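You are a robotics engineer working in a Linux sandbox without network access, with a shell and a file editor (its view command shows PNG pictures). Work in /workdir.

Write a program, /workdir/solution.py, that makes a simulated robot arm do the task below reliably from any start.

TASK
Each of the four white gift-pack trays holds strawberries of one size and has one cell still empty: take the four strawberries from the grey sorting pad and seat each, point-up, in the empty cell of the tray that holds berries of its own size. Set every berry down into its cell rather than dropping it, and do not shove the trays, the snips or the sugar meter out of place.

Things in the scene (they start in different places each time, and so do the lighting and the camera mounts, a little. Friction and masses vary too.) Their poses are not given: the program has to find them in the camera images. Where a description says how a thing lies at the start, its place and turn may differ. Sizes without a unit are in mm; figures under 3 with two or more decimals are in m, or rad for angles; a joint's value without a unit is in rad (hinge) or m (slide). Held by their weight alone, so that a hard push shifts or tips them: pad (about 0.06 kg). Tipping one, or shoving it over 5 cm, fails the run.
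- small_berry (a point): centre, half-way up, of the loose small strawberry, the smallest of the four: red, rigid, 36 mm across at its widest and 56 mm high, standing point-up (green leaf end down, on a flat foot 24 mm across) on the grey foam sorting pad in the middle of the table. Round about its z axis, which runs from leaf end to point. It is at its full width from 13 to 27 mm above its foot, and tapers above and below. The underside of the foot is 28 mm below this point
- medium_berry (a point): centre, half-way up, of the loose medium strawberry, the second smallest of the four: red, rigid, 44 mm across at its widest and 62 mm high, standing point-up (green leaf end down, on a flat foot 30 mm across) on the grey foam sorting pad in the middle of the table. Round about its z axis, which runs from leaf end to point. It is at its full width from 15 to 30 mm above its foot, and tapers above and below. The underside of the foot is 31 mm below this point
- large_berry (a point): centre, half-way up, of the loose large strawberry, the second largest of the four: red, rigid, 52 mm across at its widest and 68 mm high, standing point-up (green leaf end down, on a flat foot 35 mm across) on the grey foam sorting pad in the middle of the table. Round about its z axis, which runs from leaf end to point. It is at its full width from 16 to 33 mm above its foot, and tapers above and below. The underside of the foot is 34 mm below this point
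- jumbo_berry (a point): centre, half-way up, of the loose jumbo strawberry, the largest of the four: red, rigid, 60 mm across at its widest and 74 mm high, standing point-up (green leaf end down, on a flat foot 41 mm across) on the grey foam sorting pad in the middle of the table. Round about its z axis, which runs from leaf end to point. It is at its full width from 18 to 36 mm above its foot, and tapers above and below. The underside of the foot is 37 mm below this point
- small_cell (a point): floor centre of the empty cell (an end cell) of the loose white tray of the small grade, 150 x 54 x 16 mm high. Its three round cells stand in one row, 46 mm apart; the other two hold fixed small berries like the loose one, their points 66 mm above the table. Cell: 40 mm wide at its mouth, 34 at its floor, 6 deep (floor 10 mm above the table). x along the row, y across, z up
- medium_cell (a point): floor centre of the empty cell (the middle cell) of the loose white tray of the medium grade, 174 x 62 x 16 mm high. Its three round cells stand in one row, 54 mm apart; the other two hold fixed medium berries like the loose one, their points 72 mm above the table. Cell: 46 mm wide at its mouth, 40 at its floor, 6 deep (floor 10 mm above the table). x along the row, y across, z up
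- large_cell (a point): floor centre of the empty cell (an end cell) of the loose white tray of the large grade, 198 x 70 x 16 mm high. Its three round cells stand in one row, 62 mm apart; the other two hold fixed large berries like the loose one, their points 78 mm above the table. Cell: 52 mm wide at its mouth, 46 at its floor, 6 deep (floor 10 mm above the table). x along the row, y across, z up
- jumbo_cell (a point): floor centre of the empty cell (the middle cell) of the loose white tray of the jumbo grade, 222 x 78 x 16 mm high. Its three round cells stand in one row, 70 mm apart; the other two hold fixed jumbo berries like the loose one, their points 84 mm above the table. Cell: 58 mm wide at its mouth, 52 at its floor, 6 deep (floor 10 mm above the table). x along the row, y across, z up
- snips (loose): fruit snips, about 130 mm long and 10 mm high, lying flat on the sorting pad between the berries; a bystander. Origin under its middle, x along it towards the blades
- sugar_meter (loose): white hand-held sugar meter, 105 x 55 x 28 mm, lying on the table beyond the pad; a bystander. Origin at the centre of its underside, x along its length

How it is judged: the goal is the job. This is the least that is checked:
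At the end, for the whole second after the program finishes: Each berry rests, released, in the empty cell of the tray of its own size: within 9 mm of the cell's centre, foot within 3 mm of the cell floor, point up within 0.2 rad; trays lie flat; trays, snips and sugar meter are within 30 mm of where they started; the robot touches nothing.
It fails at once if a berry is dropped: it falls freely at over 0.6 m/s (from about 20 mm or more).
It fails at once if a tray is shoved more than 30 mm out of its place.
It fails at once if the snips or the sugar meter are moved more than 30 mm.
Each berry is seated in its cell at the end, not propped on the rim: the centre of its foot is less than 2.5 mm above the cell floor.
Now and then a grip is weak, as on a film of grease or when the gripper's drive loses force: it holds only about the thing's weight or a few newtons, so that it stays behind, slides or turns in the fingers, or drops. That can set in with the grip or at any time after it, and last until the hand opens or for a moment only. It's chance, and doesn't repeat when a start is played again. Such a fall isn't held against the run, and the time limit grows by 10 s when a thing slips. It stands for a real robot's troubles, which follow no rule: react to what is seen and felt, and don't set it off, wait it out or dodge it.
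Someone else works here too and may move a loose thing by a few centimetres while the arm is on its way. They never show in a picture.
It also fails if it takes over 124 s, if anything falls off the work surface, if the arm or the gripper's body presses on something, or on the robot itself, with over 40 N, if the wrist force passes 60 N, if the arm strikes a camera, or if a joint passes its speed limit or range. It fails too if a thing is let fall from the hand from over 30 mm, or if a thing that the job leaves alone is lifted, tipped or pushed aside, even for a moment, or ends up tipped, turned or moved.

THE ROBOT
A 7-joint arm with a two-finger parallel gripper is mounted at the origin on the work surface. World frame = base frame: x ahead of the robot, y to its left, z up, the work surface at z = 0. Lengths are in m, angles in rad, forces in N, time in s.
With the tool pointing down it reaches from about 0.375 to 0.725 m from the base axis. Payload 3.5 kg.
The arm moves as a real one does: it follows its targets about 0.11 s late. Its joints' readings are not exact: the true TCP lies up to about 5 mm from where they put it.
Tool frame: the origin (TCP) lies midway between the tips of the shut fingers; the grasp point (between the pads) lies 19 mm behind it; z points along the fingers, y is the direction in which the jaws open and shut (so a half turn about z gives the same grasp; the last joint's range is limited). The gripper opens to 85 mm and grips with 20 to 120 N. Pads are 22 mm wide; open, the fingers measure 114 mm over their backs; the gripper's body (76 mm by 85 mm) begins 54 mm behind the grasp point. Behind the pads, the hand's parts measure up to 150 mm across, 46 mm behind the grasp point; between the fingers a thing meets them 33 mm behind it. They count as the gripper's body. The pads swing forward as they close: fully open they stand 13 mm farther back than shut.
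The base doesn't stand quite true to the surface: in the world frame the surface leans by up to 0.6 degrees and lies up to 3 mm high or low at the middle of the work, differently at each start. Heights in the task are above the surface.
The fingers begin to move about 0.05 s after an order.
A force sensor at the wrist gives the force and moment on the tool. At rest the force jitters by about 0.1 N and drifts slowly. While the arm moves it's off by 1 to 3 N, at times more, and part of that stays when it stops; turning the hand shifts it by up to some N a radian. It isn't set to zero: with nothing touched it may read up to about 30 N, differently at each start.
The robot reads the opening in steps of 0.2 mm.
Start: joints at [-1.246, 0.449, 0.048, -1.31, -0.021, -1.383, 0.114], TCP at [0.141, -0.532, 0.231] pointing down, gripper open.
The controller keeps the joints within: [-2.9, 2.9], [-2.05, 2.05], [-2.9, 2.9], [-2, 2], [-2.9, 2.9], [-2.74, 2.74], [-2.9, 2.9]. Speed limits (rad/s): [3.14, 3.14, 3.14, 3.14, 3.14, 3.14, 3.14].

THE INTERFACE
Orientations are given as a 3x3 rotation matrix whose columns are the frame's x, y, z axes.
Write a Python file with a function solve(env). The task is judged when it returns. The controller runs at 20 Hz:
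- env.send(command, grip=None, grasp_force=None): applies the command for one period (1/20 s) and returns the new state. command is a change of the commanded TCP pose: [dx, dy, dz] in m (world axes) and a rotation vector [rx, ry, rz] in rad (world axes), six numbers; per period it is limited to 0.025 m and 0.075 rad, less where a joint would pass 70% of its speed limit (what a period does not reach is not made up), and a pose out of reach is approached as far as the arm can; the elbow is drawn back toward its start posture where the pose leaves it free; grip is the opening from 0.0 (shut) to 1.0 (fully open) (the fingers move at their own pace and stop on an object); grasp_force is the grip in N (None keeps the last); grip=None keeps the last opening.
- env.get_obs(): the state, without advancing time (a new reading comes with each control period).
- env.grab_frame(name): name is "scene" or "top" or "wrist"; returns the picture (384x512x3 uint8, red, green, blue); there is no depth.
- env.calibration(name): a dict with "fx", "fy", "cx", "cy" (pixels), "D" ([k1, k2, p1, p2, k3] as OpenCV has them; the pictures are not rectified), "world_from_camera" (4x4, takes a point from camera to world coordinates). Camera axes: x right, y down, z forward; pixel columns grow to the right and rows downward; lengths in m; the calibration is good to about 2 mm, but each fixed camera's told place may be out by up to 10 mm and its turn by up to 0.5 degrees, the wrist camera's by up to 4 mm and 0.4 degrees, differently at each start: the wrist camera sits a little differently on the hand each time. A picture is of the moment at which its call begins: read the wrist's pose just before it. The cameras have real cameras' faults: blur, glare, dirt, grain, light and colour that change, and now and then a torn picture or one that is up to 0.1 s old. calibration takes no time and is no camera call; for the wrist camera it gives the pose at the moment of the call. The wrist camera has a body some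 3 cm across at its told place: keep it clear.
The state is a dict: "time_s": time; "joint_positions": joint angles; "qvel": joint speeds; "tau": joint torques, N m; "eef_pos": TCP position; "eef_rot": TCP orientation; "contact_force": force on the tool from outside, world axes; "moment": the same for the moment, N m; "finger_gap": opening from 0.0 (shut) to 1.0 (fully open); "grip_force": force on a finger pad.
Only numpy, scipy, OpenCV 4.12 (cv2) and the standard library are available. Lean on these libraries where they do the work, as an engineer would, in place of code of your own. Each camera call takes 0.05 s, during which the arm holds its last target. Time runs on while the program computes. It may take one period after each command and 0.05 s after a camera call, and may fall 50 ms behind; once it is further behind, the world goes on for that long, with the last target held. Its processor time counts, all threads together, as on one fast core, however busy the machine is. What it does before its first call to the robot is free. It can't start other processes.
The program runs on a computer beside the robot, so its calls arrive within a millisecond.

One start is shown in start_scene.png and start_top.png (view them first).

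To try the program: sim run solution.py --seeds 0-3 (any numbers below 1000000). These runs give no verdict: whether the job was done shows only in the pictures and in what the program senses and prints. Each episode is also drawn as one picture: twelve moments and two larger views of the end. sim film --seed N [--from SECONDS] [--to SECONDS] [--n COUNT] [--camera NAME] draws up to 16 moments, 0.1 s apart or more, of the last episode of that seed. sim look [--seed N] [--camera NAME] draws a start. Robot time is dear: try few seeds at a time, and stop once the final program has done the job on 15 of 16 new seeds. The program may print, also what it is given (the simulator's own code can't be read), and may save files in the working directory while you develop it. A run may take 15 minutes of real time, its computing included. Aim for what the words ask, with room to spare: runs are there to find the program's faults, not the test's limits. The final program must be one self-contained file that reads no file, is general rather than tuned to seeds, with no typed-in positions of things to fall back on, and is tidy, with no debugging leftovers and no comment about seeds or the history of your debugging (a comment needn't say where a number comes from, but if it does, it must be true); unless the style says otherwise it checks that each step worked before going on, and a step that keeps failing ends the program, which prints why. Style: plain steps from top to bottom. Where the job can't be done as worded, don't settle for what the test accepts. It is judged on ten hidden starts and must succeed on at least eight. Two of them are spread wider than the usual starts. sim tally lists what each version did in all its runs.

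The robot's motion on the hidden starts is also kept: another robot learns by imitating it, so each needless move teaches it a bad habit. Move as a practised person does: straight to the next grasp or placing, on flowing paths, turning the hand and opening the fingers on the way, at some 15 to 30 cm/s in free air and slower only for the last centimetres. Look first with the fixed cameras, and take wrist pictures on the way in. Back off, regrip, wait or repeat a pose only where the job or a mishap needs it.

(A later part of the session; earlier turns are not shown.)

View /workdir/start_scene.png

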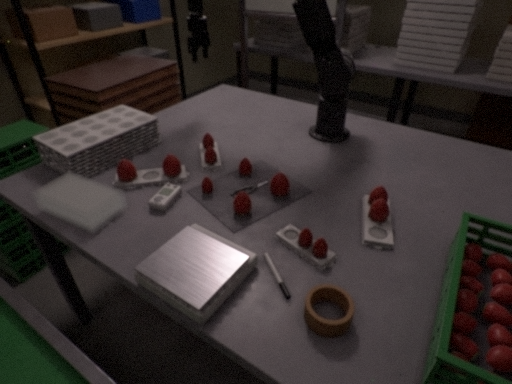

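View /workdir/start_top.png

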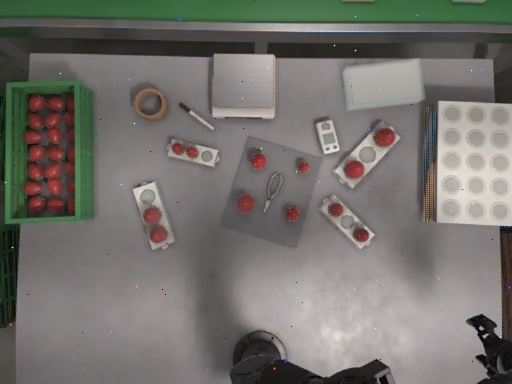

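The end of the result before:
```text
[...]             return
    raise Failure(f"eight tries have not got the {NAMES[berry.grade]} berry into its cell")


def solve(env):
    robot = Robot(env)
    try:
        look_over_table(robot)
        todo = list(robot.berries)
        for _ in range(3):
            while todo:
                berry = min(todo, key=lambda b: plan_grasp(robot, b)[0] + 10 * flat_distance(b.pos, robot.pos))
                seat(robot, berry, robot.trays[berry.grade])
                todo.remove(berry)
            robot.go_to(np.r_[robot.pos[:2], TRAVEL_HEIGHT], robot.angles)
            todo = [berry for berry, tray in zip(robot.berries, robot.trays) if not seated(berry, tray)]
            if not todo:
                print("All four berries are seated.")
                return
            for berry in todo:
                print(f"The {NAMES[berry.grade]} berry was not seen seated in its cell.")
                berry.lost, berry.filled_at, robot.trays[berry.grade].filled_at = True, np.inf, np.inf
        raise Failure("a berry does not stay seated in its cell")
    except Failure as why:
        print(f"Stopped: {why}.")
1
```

```bash
cd /workdir && awk 'length>120 {print FILENAME": "FNR}' solution.py; cat -n solution.py | sed -n 1,480p
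```

```bash
cd /workdir && cat -n solution.py | sed -n 480,1000p
```

```text
solution.py: 250
     1	"""Seat each loose strawberry, point-up, in the empty cell of the tray of its own size.
     2	
     3	The top camera gives the layout. On the way in, the wrist camera refines the place of each berry
     4	and cell by fitting their known outlines, and each berry is set down by feel. A berry that slips
     5	is gripped again; one that has toppled is first stood up. The steps are at the end of the file.
     6	"""
     7	import itertools
     8	
     9	import cv2
    10	import numpy as np
    11	from scipy.spatial.transform import Rotation
    12	
    13	cv2.setNumThreads(1)
    14	
    15	# The things, by grade (m).
    16	NAMES = ["small", "medium", "large", "jumbo"]
    17	WIDTH = np.array([0.036, 0.044, 0.052, 0.060])
    18	HEIGHT = np.array([0.056, 0.062, 0.068, 0.074])
    19	PITCH = np.array([0.046, 0.054, 0.062, 0.070])
    20	RIM = np.array([0.036, 0.042, 0.048, 0.054])  # width of an empty cell as it shows in pictures
    21	FIXED = [(1, 2), (-1, 1), (1, 2), (-1, 1)]  # a tray's own berries, in pitches from its empty cell
    22	CELL_FLOOR, CELL_DEPTH, PAD_TOP = 0.010, 0.006, 0.004
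    23	# A berry's profile (share of its height, share of its greatest radius) and the middle of its widest band.
    24	PROFILE = [(0, .68), (.1, .92), (.24, 1), (.36, 1), (.48, 1), (.6, .91), (.7, .77), (.8, .6), (.88, .43),
    25	           (.95, .25), (1, .04)]
    26	BELLY = 0.37 * HEIGHT
    27	
    28	# The hand and its motion.
    29	STROKE, GRIP_FORCE, WEAK_GRIP = 0.085, 24.0, 12.0
    30	GRIP_HEIGHT = np.array([0.017, 0.018, 0.019, 0.022])  # TCP above the foot of a standing berry
    31	GRIP_DEPTH = np.array([0.005, 0.008, 0.011, 0.013])  # TCP beyond the axis of a lying berry
    32	TRAVEL_HEIGHT = 0.122  # of the lowest point of the hand or its load
    33	SPEED, CLIMB, TURN = 0.29, 0.22, 1.3  # peak m/s across, peak m/s up or down, peak rad/s
    34	SHOULDER, HAND_LENGTH = np.array([0.0, 0.0, 0.25]), 0.32
    35	# In the tool frame: boxes around the gripper's body and the wrist camera, and the hand's outermost points.
    36	BODY_AND_CAMERA = [[(-0.04, 0.04), (-0.045, 0.045), (-0.3, -0.073)], [(0.04, 0.092), (-0.032, 0.004), (-0.18, -0.125)]]
    37	OUTERMOST = np.array([*itertools.product((-0.01, 0.01), (-0.068, 0.068), [-0.08]),
    38	                      *itertools.product((-0.01, 0.01), (-0.05, 0.05), [0.0]),
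    39	                      *itertools.product((-0.042, 0.042), [0.0], (-0.08, -0.15, -0.22)), (0.09, 0.0, -0.14)])
    40	UP = np.array([0.0, 0.0, 1.0])
    41	
    42	
    43	class Failure(Exception):
    44	    """The job cannot go on."""
    45	
    46	
    47	# ---------------------------------------------------------------- geometry
    48	
    49	def unit(v):
    50	    return v / np.linalg.norm(v)
    51	
    52	
    53	def flat_distance(a, b):
    54	    return np.linalg.norm((a - b)[..., :2], axis=-1)
    55	
    56	
    57	def heading(yaw, rise=0.0):
    58	    return np.array([np.cos(yaw) * np.cos(rise), np.sin(yaw) * np.cos(rise), np.sin(rise)])
    59	
    60	
    61	def azimuth(v):
    62	    return np.arctan2(v[1], v[0])
    63	
    64	
    65	def ease(u):
    66	    u = min(max(u, 0.0), 1.0)
    67	    return u * u * (3 - 2 * u)
    68	
    69	
    70	def hand_rotation(yaw, lean=0.0):
    71	    """Tool pointing down, its x axis (the camera's side) along yaw, then leant over to that side."""
    72	    return np.c_[heading(yaw, -lean), heading(yaw - np.pi / 2), -heading(yaw, np.pi / 2 - lean)]
    73	
    74	
    75	def hand_parts(gap):
    76	    """Boxes (x, y and z limits in the tool frame) around the palm and the fingers."""
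    77	    half, tip = gap / 2, -0.013 * (gap / STROKE) ** 2.7
    78	    parts = [[(-0.038, 0.011), (-0.043, 0.043), (-0.09, -0.073)]]
    79	    for side in (-1, 1):
    80	        parts += [[(-0.011, 0.011), (side * half, side * (half + 0.012)), (tip - 0.04, tip)],
    81	                  [(-0.018, 0.018), (side * half, side * (half + 0.032)), (tip - 0.06, tip - 0.036)],
    82	                  [(-0.018, 0.018), (side * 0.8 * half, side * 0.07), (-0.085, -0.065)]]
    83	    return np.sort(parts)
    84	
    85	
    86	CIRCLE = np.array([heading(a) for a in np.arange(48) * np.pi / 24])
    87	NORMALS = CIRCLE[:, :2]
    88	SHAPES = [np.vstack([CIRCLE * r * w / 2 + UP * z * h for z, r in PROFILE]) for w, h in zip(WIDTH, HEIGHT)]
    89	
    90	
    91	def berry_shape(grade, axis):
    92	    """Points on the skin of a berry, relative to its foot."""
    93	    return SHAPES[grade] @ hand_rotation(azimuth(axis), np.arccos(min(axis[2], 1)) + np.pi).T
    94	
    95	
    96	# ---------------------------------------------------------------- pictures
    97	
    98	def sample(image, uv):
    99	    uv = uv.astype(np.float32)
   100	    return cv2.remap(image, uv[..., 0], uv[..., 1], cv2.INTER_LINEAR, borderMode=cv2.BORDER_REPLICATE)
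   101	
   102	
   103	class View:
   104	    """A picture, as brightness and redness, with its camera's geometry."""
   105	
   106	    def __init__(self, image, cal):
   107	        self.K = np.array([[cal["fx"], 0, cal["cx"]], [0, cal["fy"], cal["cy"]], [0, 0, 1]])
   108	        self.D = np.array(cal["D"], float)
   109	        pose = np.array(cal["world_from_camera"])
   110	        self.R, self.eye = pose[:3, :3], pose[:3, 3]
   111	        r, g, b = cv2.split(cv2.GaussianBlur(image.astype(np.float32), (0, 0), 0.7))
   112	        self.grey = (r + g + b) / 3
   113	        r, b = (c - g - np.median((c - g)[::8, ::8]) for c in (r, b))
   114	        self.red = np.minimum(r + b, 1.5 * r - b)  # low for grey, orange and purple
   115	        self.blocked = np.ones(self.red.shape, np.uint8)
   116	        self.blocked[3:-3, 3:-3] = 0
   117	
   118	    def project(self, points):
   119	        c = (points - self.eye) @ self.R
   120	        xy = c[..., :2] / np.maximum(c[..., 2:], 0.01)
   121	        r2 = np.minimum((xy ** 2).sum(-1, keepdims=True), 2.0)
   122	        return xy * (1 + self.D[0] * r2 + self.D[1] * r2 ** 2) * np.diag(self.K)[:2] + self.K[:2, 2]
   123	
   124	    def on_plane(self, uv, z):
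   125	        xy = cv2.undistortPoints(np.array(uv, float).reshape(-1, 1, 2), self.K, self.D)[:, 0]
   126	        rays = np.c_[xy, np.ones(len(xy))] @ self.R.T
   127	        return self.eye + rays * (z - self.eye[2]) / rays[:, 2:]
   128	
   129	    def block(self, points):
   130	        """Mark the picture of a convex body as hiding what is behind it."""
   131	        hull = cv2.convexHull(np.rint(self.project(points)).astype(np.int32))
   132	        cv2.fillConvexPoly(self.blocked, hull, 1)
   133	        cv2.polylines(self.blocked, [hull], True, 1, 5)
   134	
   135	    def shows(self, uv):
   136	        return sample(self.blocked, uv.reshape(1, -1, 2))[0] == 0
   137	
   138	
   139	def red_discs(view, zoom=1, window=31):
   140	    """The round red things in a picture, as (centre, width) if they are berries on the table."""
   141	    red = cv2.morphologyEx(view.red, cv2.MORPH_CLOSE, np.ones((3, 3)))
   142	    level = cv2.dilate(cv2.blur(red, (5, 5)), np.ones((window, window)))
   143	    mask = np.uint8(cv2.resize(red - np.maximum(0.25 * level, 18), None, fx=zoom, fy=zoom) > 0)
   144	    mask &= cv2.resize(np.uint8(level > 35), None, fx=zoom, fy=zoom)
   145	    contours, _ = cv2.findContours(mask, cv2.RETR_EXTERNAL, cv2.CHAIN_APPROX_SIMPLE)
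   146	    cv2.drawContours(mask, contours, -1, 1, cv2.FILLED)
   147	    depth = cv2.distanceTransform(mask, cv2.DIST_L2, 5) / zoom
   148	    smooth = cv2.GaussianBlur(depth, (0, 0), zoom)
   149	    rows, cols = np.nonzero((smooth == cv2.dilate(smooth, np.ones((5, 5)))) & (depth > 3.5))
   150	    discs, found = [], []
   151	    for k in np.argsort(-depth[rows, cols]):
   152	        uv, radius = (np.array([cols[k], rows[k]]) + 0.5) / zoom - 0.5, depth[rows[k], cols[k]]
   153	        if all(np.linalg.norm(uv - c) > 1.1 * r for c, r in discs):
   154	            discs.append((uv, radius))
   155	            centre = view.on_plane(uv, 0.033)[0]
   156	            width = 2 * radius * ((centre - view.eye) @ view.R[:, 2]) / view.K[0, 0]
   157	            if 0.022 < width < 0.08 and view.shows(uv)[0]:
   158	                found.append((centre, width))
   159	    return found
   160	
   161	
   162	def outside_crate(view, discs):
   163	    """The discs in the work area that are not hemmed in by green and red, as those in the crate are."""
   164	    around = CIRCLE * np.array([0.05, 0.065, 0.08])[:, None, None]
   165	    return [(p, w) for p, w in discs if p[0] > 0 and 0.2 < np.hypot(*p[:2]) < 0.95
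   166	            and np.mean(np.abs(sample(view.red, view.project(p + around))) > 30) < 0.45]
   167	
   168	
   169	def berry_edges(view, uv, reach):
   170	    """For each outline point: how far out the nearest edge of red is, if there is one, and if it can show."""
   171	    steps = np.arange(-reach, reach + 0.1, 0.5)
   172	    level = np.median(sample(view.red, (0.6 * uv + 0.4 * uv.mean(0))[None]))
   173	    red = sample(view.red, uv[:, None] + NORMALS[:, None] * steps[:, None])
   174	    ground = np.clip(np.median(red[:, -1]), -25, 10)
   175	    over = red - ground - 0.23 * max(level - ground, 35)
   176	    inner, outer = over[:, :-1], over[:, 1:]
   177	    crossing = np.where((inner > 0) & (outer <= 0), steps[:-1] + 0.5 * inner / np.maximum(inner - outer, 1e-6), 99)
   178	    offset = crossing[np.arange(len(uv)), np.abs(crossing).argmin(1)]
   179	    return offset, (offset < 99) & (level > 25), over.min(1) < 0
   180	
   181	
   182	def rim_edges(view, uv, reach):
   183	    """The same for the step from a cell's shaded wall up to the tray's white top."""
   184	    steps = np.arange(-reach - 1, reach + 1.1, 0.5)
   185	    grey = sample(view.grey, uv[:, None] + NORMALS[:, None] * steps[:, None])
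   186	    rise = grey[:, 4:] - grey[:, :-4]
   187	    best = rise.argmax(1)
   188	    return steps[2:-2][best], (rise.max(1) > 3) & (best > 0) & (best < rise.shape[1] - 1), True
   189	
   190	
   191	def fit_outline(view, shape, pos, edges, spread, reaches=(10, 6, 4, 4)):
   192	    """Shift a convex shape until its outline lies on the edges in the picture.
   193	
   194	    spread says how far along each axis it may be from pos. Returns (position, covariance, misfit
   195	    in pixels), or None if too little of the outline is in sight or if it does not match.
   196	    """
   197	    prior, start = np.diag(1 / np.square(spread)), pos
   198	    for reach in reaches:
   199	        points = shape + pos
   200	        points = points[(view.project(points) @ NORMALS.T).argmax(0)]
   201	        uv = view.project(points)
   202	        offset, found, clear = edges(view, uv, reach)
   203	        seen = view.shows(uv) & clear
   204	        found &= seen
   205	        if found.sum() < 12:
   206	            return None
   207	        miss = offset = np.where(found, offset, 0)
   208	        J = ((view.project(points + 1e-4 * np.eye(3)[:, None]) - uv) * NORMALS).sum(-1).T / 1e-4
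   209	        for _ in range(3):
   210	            weighted = J.T * (found / (1 + (3 * miss / reach) ** 2)) / 2.0 ** 2
   211	            cov = np.linalg.inv(weighted @ J + prior)
   212	            shift = cov @ (weighted @ offset + prior @ (start - pos))
   213	            miss = offset - J @ shift
   214	        pos = pos + shift
   215	    miss = np.where(found, np.minimum(np.abs(miss), 3), 3)[seen]
   216	    return (pos, cov, miss.mean()) if (miss < 1.3).sum() >= max(14, 0.6 * len(miss)) else None
   217	
   218	
   219	def fit_any_way_up(view, grade, centre, rises):
   220	    """The foot and axis of a berry at centre that stands, or lies with its point raised by one of rises."""
   221	    def attempt(axis):
   222	        fit = fit_outline(view, berry_shape(grade, axis), centre - BELLY[grade] * axis, berry_edges, (0.01, 0.01, 0.01))
   223	        return (fit[2] + 0.2 * (0 < axis[2] < 1), fit[0], axis) if fit else (np.inf, None, axis)
   224	
   225	    def best(axes):
   226	        return min(map(attempt, axes), key=lambda result: result[0])
   227	
   228	    axis = best(heading(yaw, rise) for yaw in np.arange(16) * np.pi / 8 for rise in rises)[2]
   229	    for step in (0.2, 0.1, 0.05):
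   230	        axis = best(heading(azimuth(axis) + turn, np.arcsin(axis[2])) for turn in (-step, 0, step))[2]
   231	    misfit, foot, axis = best([UP, axis])
   232	    plausible = misfit < np.inf and -0.018 < foot[2] + berry_shape(grade, axis)[:, 2].min() < 0.04
   233	    return (foot, axis) if plausible else None
   234	
   235	
   236	def fit_cell(view, grade, cell):
   237	    """fit_outline for the rim of an empty cell, which must be darker inside than out."""
   238	    rim = CIRCLE * RIM[grade] / 2 + CELL_DEPTH * UP
   239	    fit = fit_outline(view, rim, cell, rim_edges, (0.01, 0.01, 0.005), (9, 5, 3, 3))
   240	    if fit:
   241	        inner, outer = (view.project(fit[0] + rim + d * CIRCLE) for d in (-0.0015, 0.004))
   242	        step = (sample(view.grey, outer[None]) - sample(view.grey, inner[None]))[0]
   243	        if np.mean(step[view.shows(view.project(fit[0] + rim))] > 3) > 0.7:
   244	            return fit
   245	    return None
   246	
   247	
   248	def long_edges(view):
   249	    """Points on the table along edges, longer than any tray, that run down a top view."""
   250	    slope = sum(np.abs(cv2.Sobel(cv2.GaussianBlur(c, (5, 9), 0), -1, 1, 0, scale=1 / 8)) for c in (view.grey, view.red / 2))
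   251	    edges = np.uint8((slope > 2 + 2.5 * np.median(slope[::4, ::4])) & (view.blocked == 0))
   252	    bands = cv2.morphologyEx(cv2.dilate(edges, np.ones((5, 7))), cv2.MORPH_OPEN, np.ones((101, 1)))
   253	    rows, cols = np.nonzero((cv2.erode(edges, np.ones((1, 2))) & cv2.dilate(bands, np.ones((1, 5))))[::3])
   254	    return view.on_plane(np.c_[np.r_[cols, 0], np.r_[3 * rows, 0]], 0.0)
   255	
   256	
   257	def rim_contrast(view, grade, cell):
   258	    """How clearly an empty cell shows within a few mm of cell, in grey levels."""
   259	    grid = np.array([(0.002 * x, 0.002 * y, CELL_DEPTH) for x in range(-3, 4) for y in range(-3, 4)])
   260	    inner, outer = (sample(view.grey, view.project(cell + grid[:, None] + CIRCLE * (RIM[grade] / 2 + d)))
   261	                    for d in (-0.001, 0.005))
   262	    return np.percentile(outer - inner, 30, axis=1).max()
   263	
   264	
   265	# ---------------------------------------------------------------- where things are
   266	
   267	class Thing:
   268	    """Kalman estimate of a loose berry's foot, or of a tray's empty cell and the heading of its row."""
   269	
   270	    def __init__(self, grade, pos, yaw=0.0, slots=(0,)):
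   271	        self.grade, self.slots = grade, slots
   272	        self.pos, self.yaw, self.axis = np.array(pos, float), yaw, UP
   273	        self.surveyed = self.pos.copy()
   274	        self.seen_at, self.filled_at = -np.inf, np.inf
   275	        self.lost, self.on_pad, self.blocked_yaws = False, len(slots) == 1, []
   276	        self.end_known = True  # false while it is unclear at which end of a tray the empty cell is
   277	        self.doubt(0.012, 0.004)
   278	
   279	    def doubt(self, across, height):
   280	        self.cov = np.diag(np.square([across, across, height, 10 * across]))
   281	        self.strays = 0
   282	
   283	    def spot(self, slot):
   284	        return self.pos + slot * PITCH[self.grade] * heading(self.yaw)
   285	
   286	    def bellies(self):
   287	        return np.array([self.spot(slot) + BELLY[self.grade] * self.axis for slot in self.slots])
   288	
   289	    def update(self, slot, pos, cov):
   290	        """Take in a sighting of one slot, unless it is too far from where the slot should be."""
   291	        H = np.c_[np.eye(3), slot * PITCH[self.grade] * heading(self.yaw + np.pi / 2)]
   292	        surprise, S = pos - self.spot(slot), H @ self.cov @ H.T + cov
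   293	        if surprise @ np.linalg.solve(S, surprise) > 14:
   294	            return False
   295	        gain = self.cov @ H.T @ np.linalg.inv(S)
   296	        change = gain @ surprise
   297	        self.pos, self.yaw = self.pos + change[:3], self.yaw + change[3]
   298	        self.cov = self.cov - gain @ H @ self.cov
   299	        return True
   300	
   301	
   302	def survey(view):
   303	    """Find the four loose berries and the four trays in a top view; None if they are not all there."""
   304	    discs = outside_crate(view, red_discs(view, 3, 9))
   305	    if not 12 <= len(discs) <= 20:
   306	        return None
   307	    places, widths = np.array([p for p, _ in discs]), np.array([w for _, w in discs])
   308	    misfit = ((widths[:, None] - WIDTH) / 0.003) ** 2
   309	    options = []
   310	    for grade, (near, far) in enumerate(FIXED):
   311	        pairs = []
   312	        for i, j in itertools.permutations(range(len(discs)), 2):
   313	            row = places[j] - places[i]
   314	            miss = np.linalg.norm(row) - (far - near) * PITCH[grade]
   315	            if abs(miss) < 0.012 and (near > 0 or i < j):
   316	                cell = (places[i] + places[j]) / 2 - (near + far) / 2 * PITCH[grade] * unit(row)
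   317	                tray = Thing(grade, [*cell[:2], CELL_FLOOR], azimuth(row), FIXED[grade])
   318	                here, there = (rim_contrast(view, grade, tray.spot(slot)) for slot in (0, near + far))
   319	                tray.end_known = near < 0 or here > there + 6
   320	                pairs.append(((miss / 0.002) ** 2 + misfit[[i, j], grade].sum() - here, {i, j}, tray))
   321	        options.append(sorted(pairs, key=lambda pair: pair[0])[:3])
   322	    best, best_cost = None, np.inf
   323	    for choice in itertools.product(*options):
   324	        spare = set(range(len(discs))).difference(*(pair[1] for pair in choice))
   325	        for loose in itertools.combinations(spare, 4) if len(spare) == len(discs) - 8 else []:
   326	            loose = sorted(loose, key=lambda k: widths[k])
   327	            scatter = flat_distance(places[loose], places[loose].mean(0)).max()
   328	            cost = sum(pair[0] for pair in choice) + misfit[loose, range(4)].sum() + (scatter / 0.04) ** 2
   329	            if cost < best_cost and scatter < 0.22:
   330	                berries = [Thing(grade, [*places[k, :2], PAD_TOP]) for grade, k in enumerate(loose)]
   331	                best, best_cost = (berries, [pair[2] for pair in choice]), cost
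   332	    return best
   333	
   334	
   335	def sightings(view, thing, discs, others):
   336	    """Fit the berries of a thing in a wrist view, minding the others; returns [(slot, foot, covariance)]."""
   337	    grade, bellies = thing.grade, thing.bellies()
   338	    near = [[np.r_[p[:2], belly[2]] for p, w in discs if abs(w - WIDTH[grade]) < 0.006
   339	             and flat_distance(p, belly) < 0.07 and flat_distance(p, others).min() > 0.02] for belly in bellies]
   340	    matches = [m for m in itertools.product(*near)
   341	               if len(m) == 1 or flat_distance(m[1] - m[0], bellies[1] - bellies[0]) < 0.4 * PITCH[grade]]
   342	    if matches:
   343	        starts = min(matches, key=lambda m: np.linalg.norm(m - bellies))
   344	    else:
   345	        limit = 0.45 * flat_distance(bellies[0], bellies[-1])
   346	        starts = [next((p for p in ps if flat_distance(p, belly) < limit), belly) for ps, belly in zip(near, bellies)]
   347	    shape = berry_shape(grade, thing.axis)
   348	    fits = [fit_outline(view, shape, start - BELLY[grade] * thing.axis, berry_edges, (0.02, 0.02, 0.012))
   349	            for start in starts]
   350	    return [(slot, *fit[:2]) for slot, fit in zip(thing.slots, fits) if fit and abs(fit[0][2] - thing.pos[2]) < 0.018]
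   351	
   352	
   353	def sighting_error(view, pos, velocity, size_error):
   354	    """Covariance of what an outline fit cannot know: arm error, edge bias and the picture's age."""
   355	    ray = pos - view.eye
   356	    return (0.004 ** 2 * (ray @ ray) * np.eye(3) + size_error ** 2 * np.outer(ray, ray)
   357	            + 0.032 ** 2 * np.outer(velocity, velocity))
   358	
   359	
   360	def track_berries(view, thing, discs, others, velocity):
   361	    """Refine a thing's place from its berries, following it if it was moved. True if they were seen."""
   362	    size_error = 0.015 if len(thing.slots) == 1 else 0.04
   363	    seen = [(slot, pos, cov + sighting_error(view, pos, velocity, size_error))
   364	            for slot, pos, cov in sightings(view, thing, discs, others)]
   365	    if any([thing.update(*s) for s in seen]):
   366	        thing.strays = 0
   367	        return True
   368	    thing.strays += bool(seen)
   369	    jump = max([flat_distance(pos, thing.spot(slot)) for slot, pos, _ in seen], default=0)
   370	    if thing.strays >= 2 or jump > 0.015 + 0.12 * np.linalg.norm(velocity[:2]):
   371	        thing.doubt(0.03, 0.003)
   372	        return any([thing.update(*s) for s in seen])
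   373	    return False
   374	
   375	
   376	def track_cell(view, tray, velocity):
   377	    """Refine a tray's place from the rim of its empty cell. True if that was seen."""
   378	    fit = fit_cell(view, tray.grade, tray.pos)
   379	    return bool(fit) and tray.update(0, fit[0], fit[1] + sighting_error(view, fit[0], velocity, 0.025))
   380	
   381	
   382	# ---------------------------------------------------------------- the robot
   383	
   384	class Robot:
   385	    """The arm, its hand and its wrist camera, with what they know of the things."""
   386	
   387	    def __init__(self, env):
   388	        self.env, self.obs = env, env.get_obs()
   389	        self.pos, self.angles = self.tcp(), np.array([azimuth(self.obs["eef_rot"][:, 0]), 0.0])  # yaw, lean
   390	        self.sent_pos, self.sent_rot = self.tcp(), np.array(self.obs["eef_rot"])
   391	        self.trail = [(self.now() - 1, self.pos)]
   392	        self.bias, self.velocity = np.zeros(3), np.zeros(3)
   393	        self.forces = [self.obs["contact_force"][2]]
   394	        self.berries, self.trays = [], []
   395	        self.pad, self.walls, self.survey_corrected = None, None, False
   396	        self.last_look = np.r_[self.pos, self.angles]
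   397	        self.camera_error = 0.0  # along the jaw axis, learnt from where a held berry shows
   398	        self.load = self.load_foot = self.load_axis = None  # the berry in the hand and its pose in the tool frame
   399	        self.slipped = False
   400	
   401	    def now(self):
   402	        return self.obs["time_s"]
   403	
   404	    def tcp(self):
   405	        return np.array(self.obs["eef_pos"])
   406	
   407	    def gap(self):
   408	        return self.obs["finger_gap"] * STROKE
   409	
   410	    def push(self):
   411	        """The upward force on the hand, over what it read when last moving freely."""
   412	        return self.obs["contact_force"][2] - np.median(self.forces)
   413	
   414	    def to_world(self, points):
   415	        return self.tcp() + points @ self.obs["eef_rot"].T
   416	
   417	    def table_height(self):
   418	        return np.mean([tray.pos[2] for tray in self.trays]) - CELL_FLOOR
   419	
   420	    def others(self, thing):
   421	        """The centres of all berries on the table but those of thing."""
   422	        return np.vstack([t.bellies() for t in self.berries + self.trays
   423	                          if t is not thing and t is not self.load and not t.lost])
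   424	
   425	    def send(self, pos, angles, opening=None, free=True):
   426	        """One control period towards a pose. In free air it also works off the arm's standing error."""
   427	        step = pos + self.bias - self.sent_pos
   428	        step *= min(1, 0.0249 / (np.linalg.norm(step) + 1e-12))
   429	        turn = Rotation.from_matrix(hand_rotation(*angles) @ self.sent_rot.T).as_rotvec()
   430	        turn *= min(1, 0.0749 / (np.linalg.norm(turn) + 1e-12))
   431	        grip = None if opening is None else min(opening / STROKE, 1.0)
   432	        before, then = self.tcp(), self.now()
   433	        self.obs = self.env.send(np.r_[step, turn], grip=grip, grasp_force=GRIP_FORCE)
   434	        self.sent_pos, self.sent_rot = self.sent_pos + step, Rotation.from_rotvec(turn).as_matrix() @ self.sent_rot
   435	        self.pos, self.angles = pos, angles
   436	        self.velocity = (self.tcp() - before) / (self.now() - then)
   437	        self.trail = self.trail[-6:] + [(self.now(), pos)]
   438	        if self.load and self.obs["grip_force"] < WEAK_GRIP:
   439	            self.slipped = True
   440	        if free:
   441	            self.forces = self.forces[-10:] + [self.obs["contact_force"][2]]
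   442	            times, path = zip(*self.trail)
   443	            due = np.array([np.interp(self.now() - 0.1, times, axis) for axis in np.transpose(path)])
   444	            pace = np.ptp(path, axis=0) / 0.008
   445	            self.bias += 0.1 * np.clip(due - self.tcp(), -0.005, 0.005) / (1 + pace ** 2)
   446	
   447	    def hold(self, opening=None):
   448	        self.send(self.pos, self.angles, opening, free=False)
   449	
   450	    def top_view(self):
   451	        frames = [self.env.grab_frame("top") for _ in range(3)]
   452	        return View(np.median(frames, axis=0), self.env.calibration("top"))
   453	
   454	    def wrist_view(self):
   455	        """A wrist picture with the hand's own parts blocked out."""
   456	        self.obs = self.env.get_obs()
   457	        cal = self.env.calibration("wrist")
   458	        view = View(self.env.grab_frame("wrist"), cal)
   459	        view.eye = view.eye - self.camera_error * self.obs["eef_rot"][:, 1]
   460	        for part in hand_parts(self.gap()):
   461	            view.block(self.to_world(np.array(list(itertools.product(*part)))))
   462	        return view
   463	
   464	    def look(self):
   465	        """Take a wrist picture and update the load and every thing near the hand."""
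   466	        view = self.wrist_view()
   467	        if self.load:
   468	            shape = berry_shape(self.load.grade, self.obs["eef_rot"] @ self.load_axis)
   469	            foot = self.to_world(self.load_foot)
   470	            fit = fit_outline(view, shape, foot, berry_edges, (0.002, 0.002, 0.01 if self.slipped else 0.0003))
   471	            if fit:
   472	                change = 0.6 * (fit[0] - foot) @ self.obs["eef_rot"]
   473	                if self.load.axis is UP:  # the jaws centre it, so a sideways offset is the camera's
   474	                    self.camera_error, change[1] = self.camera_error + change[1], 0.0
   475	                self.load_foot += change
   476	            view.block(shape + self.to_world(self.load_foot))
   477	        discs = red_discs(view)
   478	        moved, self.last_look = np.r_[self.pos, self.angles] - self.last_look, np.r_[self.pos, self.angles]
   479	        drift = 0.0004 ** 2 + 0.003 ** 2 * (abs(moved[3]) + 2 * np.linalg.norm(moved[:2]))  # arm and camera errors
   480	        for thing in self.berries + self.trays:
```

```text
   480	        for thing in self.berries + self.trays:
   481	            thing.cov = thing.cov + np.diag([drift, drift, 0.0003 ** 2, 0.002 ** 2])
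   482	            if thing is self.load or thing.lost or self.now() > thing.filled_at + 1.2:
   483	                continue
   484	            if flat_distance(thing.pos, view.eye) < 0.25:
   485	                seen = track_berries(view, thing, discs, self.others(thing), self.velocity)
   486	                if thing in self.trays and self.now() < thing.filled_at and track_cell(view, thing, self.velocity):
   487	                    seen = thing.end_known = True
   488	                if seen:
   489	                    thing.seen_at = self.now()
   490	
   491	    def sees(self, thing):
   492	        """Whether a thing was seen just now, or is in one of three more pictures."""
   493	        for _ in range(3):
   494	            if self.now() - thing.seen_at > 0.4:
   495	                self.hold()
   496	                self.look()
   497	        return self.now() - thing.seen_at <= 0.4 and thing.end_known
   498	
   499	    def move(self, goal, top=TRAVEL_HEIGHT, opening=None, target=None, watch=lambda: True, wary=False):
   500	        """Arch over to goal() -> (TCP position, (yaw, lean)) by way of TCP height top, looking on the way.
   501	
   502	        The path bends to follow the goal. Stops and returns False if watch() does, if the target is not
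   503	        in sight before the hand sinks between the things, or if the hand comes down on something.
   504	        A wary move comes down slowly, for places where unknown things may be in the way.
   505	        """
   506	        start, first = self.pos, self.angles
   507	        end, last = (np.array(part) for part in goal())
   508	        distance, angle = flat_distance(start, end), np.abs(last - first) @ [1, 1.5]
   509	        across = max(1.5 * distance / SPEED, 1.5 * angle / TURN, 2.2 * np.sqrt(distance), 0.1)
   510	        up, down = (max(1.5 * abs(top - z) / CLIMB, 2.2 * np.sqrt(abs(top - z)), 0.1) for z in (start[2], end[2]))
   511	        if start[2] > top:
   512	            up = max(up, 0.8 * across)
   513	        down *= 4 if wary else 1.25
   514	        leave = 0.5 * up if start[2] < top - 0.04 else 0.0
   515	        sink = max(leave + across - 0.5 * min(down, across, 1.0), up)
   516	        total = max(sink + down - 0.05, leave + across)
   517	
   518	        def pose(t):
   519	            s = ease((t - leave) / across)
   520	            z = start[2] + (top - start[2]) * ease(t / up) + (end[2] - top) * ease((t - sink) / down)
   521	            yaw, lean = first[0] + s * (last[0] - first[0]), first[1] * (1 - s) ** 2 + last[1] * s ** 2
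   522	            return np.r_[(start + s * (end - start))[:2], z], np.array([yaw, lean])
   523	
   524	        t, looked, checked = 0.0, False, target is None
   525	        while t < total:
   526	            # A picture takes a period of its own, which the steps before and after it make up for.
   527	            (p0, a0), (p1, a1) = pose(t), pose(t + 0.15)
   528	            looking = (flat_distance(p0, p1) < 0.15 * 0.18 or t > sink - 0.4) and np.linalg.norm(a1 - a0) < 0.15
   529	            for beside_picture in (looked, looking):
   530	                t += 0.075 if beside_picture else 0.05
   531	                closing_in = t > sink and self.pos[2] < top - 0.025
   532	                if closing_in and not checked:
   533	                    checked = self.sees(target)
   534	                    if not checked:
   535	                        return False
   536	                wanted, wanted_angles = goal()
   537	                if closing_in and flat_distance(wanted, end) > 0.009:
   538	                    return self.move(goal, top, opening, target, watch, wary)
   539	                end += np.clip(0.6 * (wanted - end), -0.006, 0.006)
   540	                last += np.clip(0.5 * (wanted_angles - last), -0.02, 0.02)
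   541	                self.send(*pose(t), opening=opening if t > leave else None)
   542	                bumped = t > sink and self.push() > 8
   543	                if bumped or not watch():
   544	                    self.pos = np.r_[self.pos[:2], max(self.pos[2], self.tcp()[2] + 0.004 * bumped)]
   545	                    self.hold()
   546	                    return False
   547	            looked = looking and t < total
   548	            if looked:
   549	                self.look()
   550	        return True
   551	
   552	    def go_to(self, pos, angles, opening=None):
   553	        """A move to a fixed pose in free air."""
   554	        self.move(lambda: (pos, angles), max(pos[2], TRAVEL_HEIGHT), opening)
   555	
   556	    def close_on(self, berry):
   557	        """Shut the fingers; True if they then hold something as wide as the berry, and firmly."""
   558	        for _ in range(20):
   559	            gap = self.gap()
   560	            self.hold(0.0)
   561	            if gap - self.gap() < 0.0015 and (self.obs["grip_force"] > 0 or self.gap() < 0.02):
   562	                break
   563	        widest = WIDTH[berry.grade] if berry.axis is UP else HEIGHT[berry.grade]
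   564	        if not WIDTH[berry.grade] - 0.0055 < self.gap() < widest + 0.003 or self.obs["grip_force"] < WEAK_GRIP:
   565	            return False
   566	        self.load, self.slipped = berry, False
   567	        self.load_foot, self.load_axis = np.array([berry.pos - self.tcp(), berry.axis]) @ self.obs["eef_rot"]
   568	        if berry.axis is UP:
   569	            self.load_foot[1] = 0.0
   570	        return True
   571	
   572	    def holding(self):
   573	        firm = self.obs["grip_force"] > WEAK_GRIP
   574	        return self.gap() > (0.012 if firm else WIDTH[self.load.grade] - 0.012)
   575	
   576	    def lower(self, floor, step=0.0009):
   577	        """Creep down until something bears the load, or the TCP is at height floor."""
   578	        while self.push() < 4.5 and self.tcp()[2] > floor and self.pos[2] > floor - 0.006:
   579	            self.send(self.pos - step * UP, self.angles, free=False)
   580	        self.pos = np.r_[self.pos[:2], self.tcp()[2]]
   581	
   582	    def let_go(self):
   583	        """Open the fingers clear of the load and note where it was left."""
   584	        berry, self.load = self.load, None
   585	        berry.pos, berry.axis = self.to_world(self.load_foot), self.obs["eef_rot"] @ self.load_axis
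   586	        berry.axis = UP if berry.axis[2] > 0.7 else berry.axis
   587	        berry.doubt(0.004, 0.002)
   588	        berry.seen_at = -np.inf
   589	        self.open_to(max(self.gap(), WIDTH[berry.grade] - 0.002) + 0.017)
   590	
   591	    def open_to(self, opening):
   592	        for _ in range(14):
   593	            self.hold(opening)
   594	            if self.gap() > min(opening, STROKE) - 0.007:
   595	                break
   596	
   597	
   598	# ---------------------------------------------------------------- choosing grasps
   599	
   600	def span(berry, angles):
   601	    """The limits of a berry along the jaw axis, relative to its foot."""
   602	    across = berry_shape(berry.grade, berry.axis) @ hand_rotation(*angles)[:, 1]
   603	    return np.array([across.min(), across.max()])
   604	
   605	
   606	def jaw_opening(berry, angles):
   607	    return min(np.ptp(span(berry, angles)) + 0.026, STROKE)
   608	
   609	
   610	def wrist_yaw(pos, yaw):
   611	    """yaw, give or take whole turns, nearest the middle of the last joint's range."""
   612	    return azimuth(pos) + (yaw - azimuth(pos) + np.pi - 0.2) % (2 * np.pi) - np.pi + 0.2
   613	
   614	
   615	def wrist_allows(pos, angles):
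   616	    return abs(angles[0] - azimuth(pos) - 0.2) < (2.3 if angles[1] else 2.65)
   617	
   618	
   619	def elbow_allows(pos, angles):
   620	    stretch = np.linalg.norm(pos - HAND_LENGTH * hand_rotation(*angles)[:, 2] - SHOULDER)
   621	    return (0.52 if angles[1] else 0.4) < stretch < 0.75
   622	
   623	
   624	def obstacles(robot, berry):
   625	    """Spheres (x, y, z, radius) filling the other berries and the trays."""
   626	    spheres = []
   627	    for thing in robot.berries + robot.trays:
   628	        grade = thing.grade
   629	        if thing is not berry:
   630	            spheres += [[*(belly + up * HEIGHT[grade] * thing.axis), radius * WIDTH[grade]]
   631	                        for belly in thing.bellies() for up, radius in ((0, 0.5), (0.33, 0.36))]
   632	        if thing in robot.trays:
   633	            half = PITCH[grade] / 2
   634	            spheres += [[*(thing.spot(slot) + side * half * heading(thing.yaw + np.pi / 2) - 0.012 * UP), 0.01]
   635	                        for slot in min(*thing.slots, 0) + np.arange(-0.5, 2.6, 0.25) for side in (-1, 0, 1)]
   636	    return np.array(spheres)
   637	
   638	
   639	def crowding(robot, berry, pos, options, wall_at_least=0.02):
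   640	    """For each (yaw, lean) of the open hand at pos, a penalty for coming near anything but the berry."""
   641	    spheres = obstacles(robot, berry)
   642	    walls = (robot.walls[np.argsort(flat_distance(robot.walls, pos))[:60]] - pos) * [1, 1, 0]
   643	    too_near = max(wall_at_least - np.linalg.norm(walls[0]), 0)  # a shadow's edge can pass for the wall's
   644	    walls = (walls + too_near * unit(walls[:10].mean(0))) @ CIRCLE.T
   645	    boxes = np.r_[hand_parts(jaw_opening(berry, options[0])), BODY_AND_CAMERA]
   646	    costs = []
   647	    for angles in options:
   648	        rotation = hand_rotation(*angles)
   649	        centres = ((spheres[:, :3] - pos) @ rotation)[:, None]
   650	        room = np.linalg.norm(centres - np.clip(centres, boxes[..., 0], boxes[..., 1]), axis=-1) - spheres[:, 3:]
   651	        corners = OUTERMOST @ rotation.T
   652	        wall_room = (walls - (corners[corners[:, 2] < 0.11] @ CIRCLE.T).max(0)).max(1).min()
   653	        costs.append((max(0.02 - room.min(), 0) / 0.006) ** 2 + (max(0.016 - wall_room, 0) / 0.003) ** 2)
   654	    return costs
   655	
   656	
   657	def grasp_point(berry, angles):
   658	    """Where the TCP goes to grip a berry by its widest band."""
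   659	    if berry.axis is UP:
   660	        return berry.pos + GRIP_HEIGHT[berry.grade] * UP
   661	    _, jaws, fingers = hand_rotation(*angles).T
   662	    off_centre = span(berry, angles).mean() - BELLY[berry.grade] * berry.axis @ jaws
   663	    return berry.bellies()[0] + off_centre * jaws + GRIP_DEPTH[berry.grade] * fingers
   664	
   665	
   666	def place_yaws(robot, tray):
   667	    """The ways to hold the hand over a tray's cell, jaws about across the row, as (cost, yaw)."""
   668	    pos, ways = tray.pos + GRIP_HEIGHT[tray.grade] * UP, []
   669	    for side, skew in itertools.product((0, np.pi), (0, -0.2, 0.2, -0.4, 0.4, -0.55, 0.55, -0.7, 0.7)):
   670	        yaw = wrist_yaw(pos, tray.yaw + side + skew)
   671	        if wrist_allows(pos, (yaw, 0)):
   672	            blind = side > 0 and min(tray.slots) > 0  # the tray's berries would be hidden behind the hand
   673	            ways.append((8 * skew ** 2 + 2 * blind, yaw))
   674	    extra = crowding(robot, robot.berries[tray.grade], pos, [(yaw, 0) for _, yaw in ways], wall_at_least=0.064)
   675	    return [(cost + more, yaw) for (cost, yaw), more in zip(ways, extra)]
   676	
   677	
   678	def plan_grasp(robot, berry):
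   679	    """The yaws for picking and placing a standing berry with most room and least turning: (cost, pick, place)."""
   680	    pos = grasp_point(berry, None)
   681	    yaws = azimuth(pos) + np.arange(-2.4, 2.8, 0.2)
   682	    picks = zip(crowding(robot, berry, pos, [(yaw, 0) for yaw in yaws]), yaws)
   683	    places = place_yaws(robot, robot.trays[berry.grade])
   684	    return min((c1 + c2 + 0.5 * (pick - robot.angles[0]) ** 2 + 0.5 * (place - pick) ** 2, pick, place)
   685	               for c1, pick in picks for c2, place in places)
   686	
   687	
   688	def plan_rescue(robot, berry):
   689	    """How to grip a fallen berry: the hand's (yaw, lean), and its lean when it sets the berry down.
   690	
   691	    Best is to lean towards the berry's point, since leaning the other way then stands it up.
   692	    Failing that, any grasp with room will do to fetch the berry to where that can be done.
   693	    """
   694	    ways = []
   695	    if abs(berry.axis[2]) < 0.2:
   696	        ways += [(0.8 - lean, azimuth(side * berry.axis), side * lean, side * (lean - np.pi / 2))
   697	                 for side in (1, -1) for lean in (0.8, 0.65)]
   698	    ways += [(4 + 3 * abs(lean) + 6 * abs(np.sin(turn)), azimuth(berry.axis) + turn, lean, 0.0)
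   699	             for turn in np.arange(12) * np.pi / 6 for lean in (0.0, -0.3, 0.3, -0.6, 0.6)]
   700	    choices = []
   701	    for cost, yaw, lean, final_lean in ways:
   702	        angles = (wrist_yaw(berry.pos, yaw), lean)
   703	        pos = grasp_point(berry, angles)
   704	        if wrist_allows(pos, angles) and elbow_allows(pos, angles):
   705	            cost += crowding(robot, berry, pos, [angles])[0] + 0.2 * abs(angles[0] - robot.angles[0])
   706	            cost += 30 * sum(abs(np.cos(yaw - tried)) > 0.7 for tried in berry.blocked_yaws)
   707	            choices.append((cost, angles, final_lean))
   708	    if not choices or min(choices)[0] > 50:
   709	        raise Failure(f"the {NAMES[berry.grade]} berry lies out of reach or where the hand has no room")
   710	    return min(choices)[1:]
   711	
   712	
   713	def plan_set_down(robot, berry, yaw, final_lean):
   714	    """The nearest clear spot on the bare table for a berry gripped at yaw, and the hand's (yaw, lean) there."""
   715	    taken, choices = obstacles(robot, berry)[:, :3], []
   716	    for bearing in np.arange(-1.5, 1.51, 0.1):
   717	        spot = 0.53 * heading(bearing)
   718	        if flat_distance(spot, taken).min() > 0.1 and flat_distance(spot, robot.pad) > 0.27:
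   719	            for side in (-1, 1):  # the berry's axis, and so any lean, goes across the arm's reach
   720	                angles = (wrist_yaw(spot, yaw - azimuth(berry.axis) + bearing + side * np.pi / 2), final_lean)
   721	                if wrist_allows(spot, angles) and crowding(robot, berry, spot + 0.02 * UP, [angles])[0] < 0.5:
   722	                    choices.append((flat_distance(spot, berry.pos) + 0.1 * abs(angles[0] - yaw), bearing, angles))
   723	    if not choices:
   724	        raise Failure(f"there is no room to stand the {NAMES[berry.grade]} berry up")
   725	    _, bearing, angles = min(choices)
   726	    return 0.53 * heading(bearing), angles
   727	
   728	
   729	# ---------------------------------------------------------------- the steps
   730	
   731	def look_over_table(robot):
   732	    """Find the berries, the trays and the walls beside them with the top camera."""
   733	    for _ in range(4):
   734	        view = robot.top_view()
   735	        things = survey(view)
   736	        if things:
   737	            break
   738	    else:
   739	        raise Failure("the top camera does not show four loose berries and four trays")
   740	    robot.berries, robot.trays = things
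   741	    robot.pad = np.mean([berry.pos for berry in robot.berries], axis=0)
   742	    view.block(robot.pad + 0.22 * CIRCLE)
   743	    for tray in robot.trays:
   744	        view.block(np.vstack([tray.spot(slot) + 0.8 * PITCH[tray.grade] * CIRCLE for slot in (0, *tray.slots)]))
   745	    robot.walls = long_edges(view)
   746	
   747	
   748	def correct_survey(robot):
   749	    """Take the top camera's error, known from what the wrist camera has seen, out of all the rest."""
   750	    things = robot.berries + robot.trays
   751	    error = np.median([t.pos - t.surveyed for t in things if t.seen_at > 0], axis=0) * [1, 1, 0]
   752	    robot.walls, robot.survey_corrected = robot.walls + error, True
   753	    for thing in things:
   754	        if thing.seen_at < 0:
   755	            thing.pos = thing.pos + error
   756	
   757	
   758	def needs_rescue(berry):
   759	    """Whether a berry has toppled, or is too far out for a hand that points down."""
   760	    return berry.axis is not UP or np.hypot(*berry.pos[:2]) > 0.77
   761	
   762	
   763	def straight_above(robot, berry):
   764	    return flat_distance(grasp_point(berry, robot.angles), robot.pos) < 0.008
   765	
   766	
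   767	def pick(robot, berry, angles):
   768	    """Come down astride a berry and grip it. True if it is held."""
   769	    top = robot.pos[2] if straight_above(robot, berry) and np.allclose(angles, robot.angles) else TRAVEL_HEIGHT
   770	    fallen = needs_rescue(berry)
   771	    planned, = crowding(robot, berry, grasp_point(berry, angles), [angles])
   772	
   773	    def still_room():
   774	        return crowding(robot, berry, grasp_point(berry, angles), [angles])[0] < 2 * planned + 6
   775	
   776	    robot.move(lambda: (grasp_point(berry, angles), angles), top, jaw_opening(berry, angles),
   777	               target=None if fallen else berry, watch=still_room, wary=fallen)
   778	    if not still_room():
   779	        print(f"Things have moved around the {NAMES[berry.grade]} berry: choosing another grasp.")
   780	    elif np.linalg.norm(grasp_point(berry, angles) - robot.pos) > 0.008:
   781	        print(f"The {NAMES[berry.grade]} berry is not where it was, or something is in the way.")
   782	        berry.lost = True
   783	        berry.blocked_yaws.append(angles[0])
   784	    elif not robot.close_on(berry):
   785	        print(f"No firm hold of the {NAMES[berry.grade]} berry.")
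   786	        reopen(robot, berry)
   787	    elif not robot.survey_corrected:
   788	        correct_survey(robot)
   789	    return robot.load is berry
   790	
   791	
   792	def reopen(robot, berry):
   793	    """After a grip that came to nothing, open the fingers and see whether the berry is still between them."""
   794	    robot.open_to(jaw_opening(berry, robot.angles))
   795	    berry.seen_at = -np.inf
   796	    berry.doubt(0.005, 0.002)
   797	    berry.lost = not robot.sees(berry)
   798	
   799	
   800	def carry(robot, goal, tray=None):
   801	    """Take the load to just above where goal() would set it down. False if it is no longer in the hand."""
   802	    berry, origin, gap = robot.load, robot.pos, robot.gap()
   803	
   804	    def above():
   805	        pos, angles = goal()
   806	        return pos + (0.025 if robot.slipped else 0.005 if tray and berry.on_pad else 0.01) * UP, angles
   807	
   808	    def failing_at_start():
   809	        failing = robot.obs["grip_force"] < WEAK_GRIP or robot.slipped and robot.gap() < gap - 0.0025
   810	        return failing and flat_distance(robot.pos, origin) < 0.006 and robot.pos[2] < origin[2] + 0.07
   811	
   812	    robot.move(above, TRAVEL_HEIGHT + 0.012, target=tray, watch=lambda: robot.holding() and not failing_at_start())
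   813	    if robot.slipped and flat_distance(robot.pos, origin) < 0.006:
   814	        print(f"The grip on the {NAMES[berry.grade]} berry gave way: taking it again.")
   815	        for _ in range(4):
   816	            robot.hold()
   817	        if robot.holding():
   818	            robot.lower(origin[2], 0.0015)
   819	        robot.load = None
   820	        reopen(robot, berry)
   821	    elif not robot.holding():
   822	        print(f"The {NAMES[berry.grade]} berry slipped out of the hand.")
   823	        berry.pos, berry.lost, robot.load = robot.tcp() * [1, 1, 0], True, None
   824	    return robot.load is berry
   825	
   826	
   827	def look_at_tray(robot, tray):
   828	    """Hold the camera where it sees the whole tray beside the load, and find it and its empty cell anew."""
   829	    print(f"Taking a closer look at the {NAMES[tray.grade]} tray.")
   830	    middle = tray.spot(np.mean([0, *tray.slots]))
   831	    robot.go_to(np.r_[(middle - 0.075 * heading(robot.angles[0]))[:2], 0.22], robot.angles)
   832	    tray.doubt(0.02, 0.003)
   833	    for _ in range(3):
   834	        robot.look()
   835	    if not tray.end_known:
   836	        view = robot.wrist_view()
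   837	        here, there = (rim_contrast(view, tray.grade, cell) + 20 * bool(fit_cell(view, tray.grade, cell))
   838	                       for cell in (tray.spot(0), tray.spot(3)))
   839	        if there > here + 2:
   840	            tray.pos, tray.yaw = tray.spot(3), tray.yaw + np.pi
   841	            tray.doubt(0.003, 0.003)
   842	        tray.end_known = True
   843	
   844	
   845	def place(robot, tray, yaw):
   846	    """Carry the load to the tray's empty cell and set it down there. True if it was let go in the cell."""
   847	    berry = robot.load
   848	    if berry.on_pad:  # the height it was picked from tells that of the cell better than pictures do
   849	        tray.pos[2] = berry.pos[2] - PAD_TOP + CELL_FLOOR
   850	        tray.cov[2, :] = tray.cov[:, 2] = 0
   851	        tray.cov[2, 2] = 0.0015 ** 2
   852	    for _ in range(4):
   853	        skew = yaw - tray.yaw
   854	
   855	        def in_cell():
   856	            return tray.pos - hand_rotation(tray.yaw + skew) @ robot.load_foot, (tray.yaw + skew, 0.0)
   857	
   858	        if not carry(robot, in_cell, tray):
   859	            return False
   860	        if flat_distance(in_cell()[0], robot.pos) < 0.004 and robot.pos[2] < in_cell()[0][2] + 0.035:
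   861	            robot.lower(in_cell()[0][2] - 0.009)
   862	            robot.let_go()
   863	            berry.filled_at = tray.filled_at = robot.now()
   864	            return True
   865	        look_at_tray(robot, tray)
   866	        yaw = min(place_yaws(robot, tray), key=lambda way: way[0] + 0.5 * (way[1] - robot.angles[0]) ** 2)[1]
   867	    raise Failure(f"cannot get to the empty cell of the {NAMES[tray.grade]} tray")
   868	
   869	
   870	def unknown_discs(robot, berry, view, discs):
   871	    """Of the discs in a picture, those that are none of the known berries, likeliest first."""
   872	    if not discs:
   873	        return []
   874	    known, places = robot.others(berry), np.array([p for p, _ in discs])
   875	    offsets = [(places[flat_distance(places, k).argmin()] - k) * [1, 1, 0] for k in known]
   876	    offsets = [o for o in offsets if np.linalg.norm(o) < 0.025]
   877	    shift = np.median(offsets, axis=0) if len(offsets) > 2 else 0
   878	    unknown = [(abs(w - WIDTH[berry.grade]) + 0.03 * flat_distance(p, berry.pos), p - shift)
   879	               for p, w in outside_crate(view, discs) if flat_distance(p - shift, known).min() > 0.025]
   880	    return [p for _, p in sorted(unknown, key=lambda entry: entry[0])]
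   881	
   882	
   883	def spot_berry(robot, berry):
   884	    """Roughly where a lost berry is: from the top camera, with the arm moved aside if it hides it."""
   885	    for last_chance in (False, True):
   886	        view = robot.top_view()
   887	        guesses = unknown_discs(robot, berry, view, red_discs(view, 3, 9))
   888	        if guesses:
   889	            return guesses[0]
   890	        if not last_chance:
   891	            side = azimuth(berry.pos) - np.copysign(0.7, berry.pos[1])
   892	            robot.go_to(0.5 * heading(side) + 0.2 * UP, (side, 0.0))
   893	    raise Failure(f"the {NAMES[berry.grade]} berry is nowhere to be seen")
   894	
   895	
   896	def find(robot, berry):
   897	    """Search for a berry that is not where it should be, and see how it has come to rest."""
   898	    robot.go_to(np.r_[robot.pos[:2], 0.15], (robot.angles[0], 0.0), STROKE)
   899	    slots, last = np.array([tray.spot(s) for tray in robot.trays for s in (0, *tray.slots)]), None
   900	    for attempt in range(14):
   901	        view = robot.wrist_view()
   902	        near = unknown_discs(robot, berry, view, red_discs(view))
   903	        guess = near[0] if near else spot_berry(robot, berry)
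   904	        over = np.clip(np.hypot(*guess[:2]), 0.45, 0.72) * heading(azimuth(guess)) + 0.15 * UP
   905	        pose = None
   906	        if near and flat_distance(over, robot.pos) < 0.09:
   907	            propped = flat_distance(guess, slots).min() < 0.06
   908	            pose = fit_any_way_up(view, berry.grade, guess, (0, 0.5, 0.9) if propped else (0,))
   909	            if not pose and attempt > 4:  # a rough pose is enough to fetch it into the open
   910	                pose = guess - BELLY[berry.grade] * heading(0, 0.9), heading(0, 0.9)
   911	        if pose and last and np.linalg.norm(pose[0] - last[0]) < 0.005:
   912	            foot, berry.axis = pose
   913	            sunk = max(robot.table_height() - foot[2] - berry_shape(berry.grade, berry.axis)[:, 2].min(), 0)
   914	            berry.pos = foot + sunk * (view.eye - foot) / (view.eye - foot)[2]
   915	            berry.doubt(0.004, 0.002)
   916	            berry.lost, berry.on_pad, berry.seen_at = False, False, robot.now()
   917	            return
   918	        last = pose
   919	        if not pose:
   920	            robot.go_to(over, (np.clip(robot.angles[0], azimuth(over) - 1.5, azimuth(over) + 1.5), 0.0))
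   921	        for _ in range(3):
   922	            robot.hold()
   923	    raise Failure(f"cannot make out how the {NAMES[berry.grade]} berry lies")
   924	
   925	
   926	def rescue(robot, berry):
   927	    """Take a fallen berry to a clear spot on the table, and set it down there standing if that can be done."""
   928	    grip, final_lean = plan_rescue(robot, berry)
   929	    spot, end = plan_set_down(robot, berry, grip[0], final_lean)
   930	
   931	    def on_table():
   932	        rotation = hand_rotation(*end)
   933	        lowest = berry_shape(berry.grade, rotation @ robot.load_axis)[:, 2].min()
   934	        return spot + (robot.table_height() - lowest) * UP - rotation @ robot.load_foot, end
   935	
   936	    if pick(robot, berry, grip) and carry(robot, on_table):
   937	        robot.lower(on_table()[0][2] - 0.015)
   938	        robot.let_go()
   939	        berry.lost, berry.blocked_yaws = True, []
   940	
   941	
   942	def seated(berry, tray):
   943	    return not berry.lost and berry.axis is UP and berry.seen_at > 0 and flat_distance(berry.pos, tray.pos) < 0.006
   944	
   945	
   946	def seat(robot, berry, tray):
   947	    """Bring one berry into its cell, starting over after any mishap."""
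   948	    for _ in range(8):
   949	        if berry.lost:
   950	            find(robot, berry)
   951	            if flat_distance(berry.pos, tray.pos) < 0.03:  # compare the two in the same pictures
   952	                tray.doubt(0.006, 0.003)
   953	                for _ in range(3):
   954	                    robot.look()
   955	                if seated(berry, tray):
   956	                    berry.filled_at = tray.filled_at = robot.now()
   957	                    return
   958	        if needs_rescue(berry):
   959	            print(f"The {NAMES[berry.grade]} berry has fallen over or is too far out.")
   960	            rescue(robot, berry)
   961	            continue
   962	        _, pick_yaw, place_yaw = plan_grasp(robot, berry)
   963	        if straight_above(robot, berry) and robot.pos[2] < HEIGHT[berry.grade] + 0.015:
   964	            pick_yaw = robot.angles[0]
   965	        if pick(robot, berry, (pick_yaw, 0.0)) and place(robot, tray, place_yaw):
   966	            return
   967	    raise Failure(f"eight tries have not got the {NAMES[berry.grade]} berry into its cell")
   968	
   969	
   970	def solve(env):
   971	    robot = Robot(env)
   972	    try:
   973	        look_over_table(robot)
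   974	        todo = list(robot.berries)
   975	        for _ in range(3):
   976	            while todo:
   977	                berry = min(todo, key=lambda b: plan_grasp(robot, b)[0] + 10 * flat_distance(b.pos, robot.pos))
   978	                seat(robot, berry, robot.trays[berry.grade])
   979	                todo.remove(berry)
   980	            robot.go_to(np.r_[robot.pos[:2], TRAVEL_HEIGHT], robot.angles)
   981	            todo = [berry for berry, tray in zip(robot.berries, robot.trays) if not seated(berry, tray)]
   982	            if not todo:
   983	                print("All four berries are seated.")
   984	                return
   985	            for berry in todo:
   986	                print(f"The {NAMES[berry.grade]} berry was not seen seated in its cell.")
   987	                berry.lost, berry.filled_at, robot.trays[berry.grade].filled_at = True, np.inf, np.inf
   988	        raise Failure("a berry does not stay seated in its cell")
   989	    except Failure as why:
   990	        print(f"Stopped: {why}.")
```

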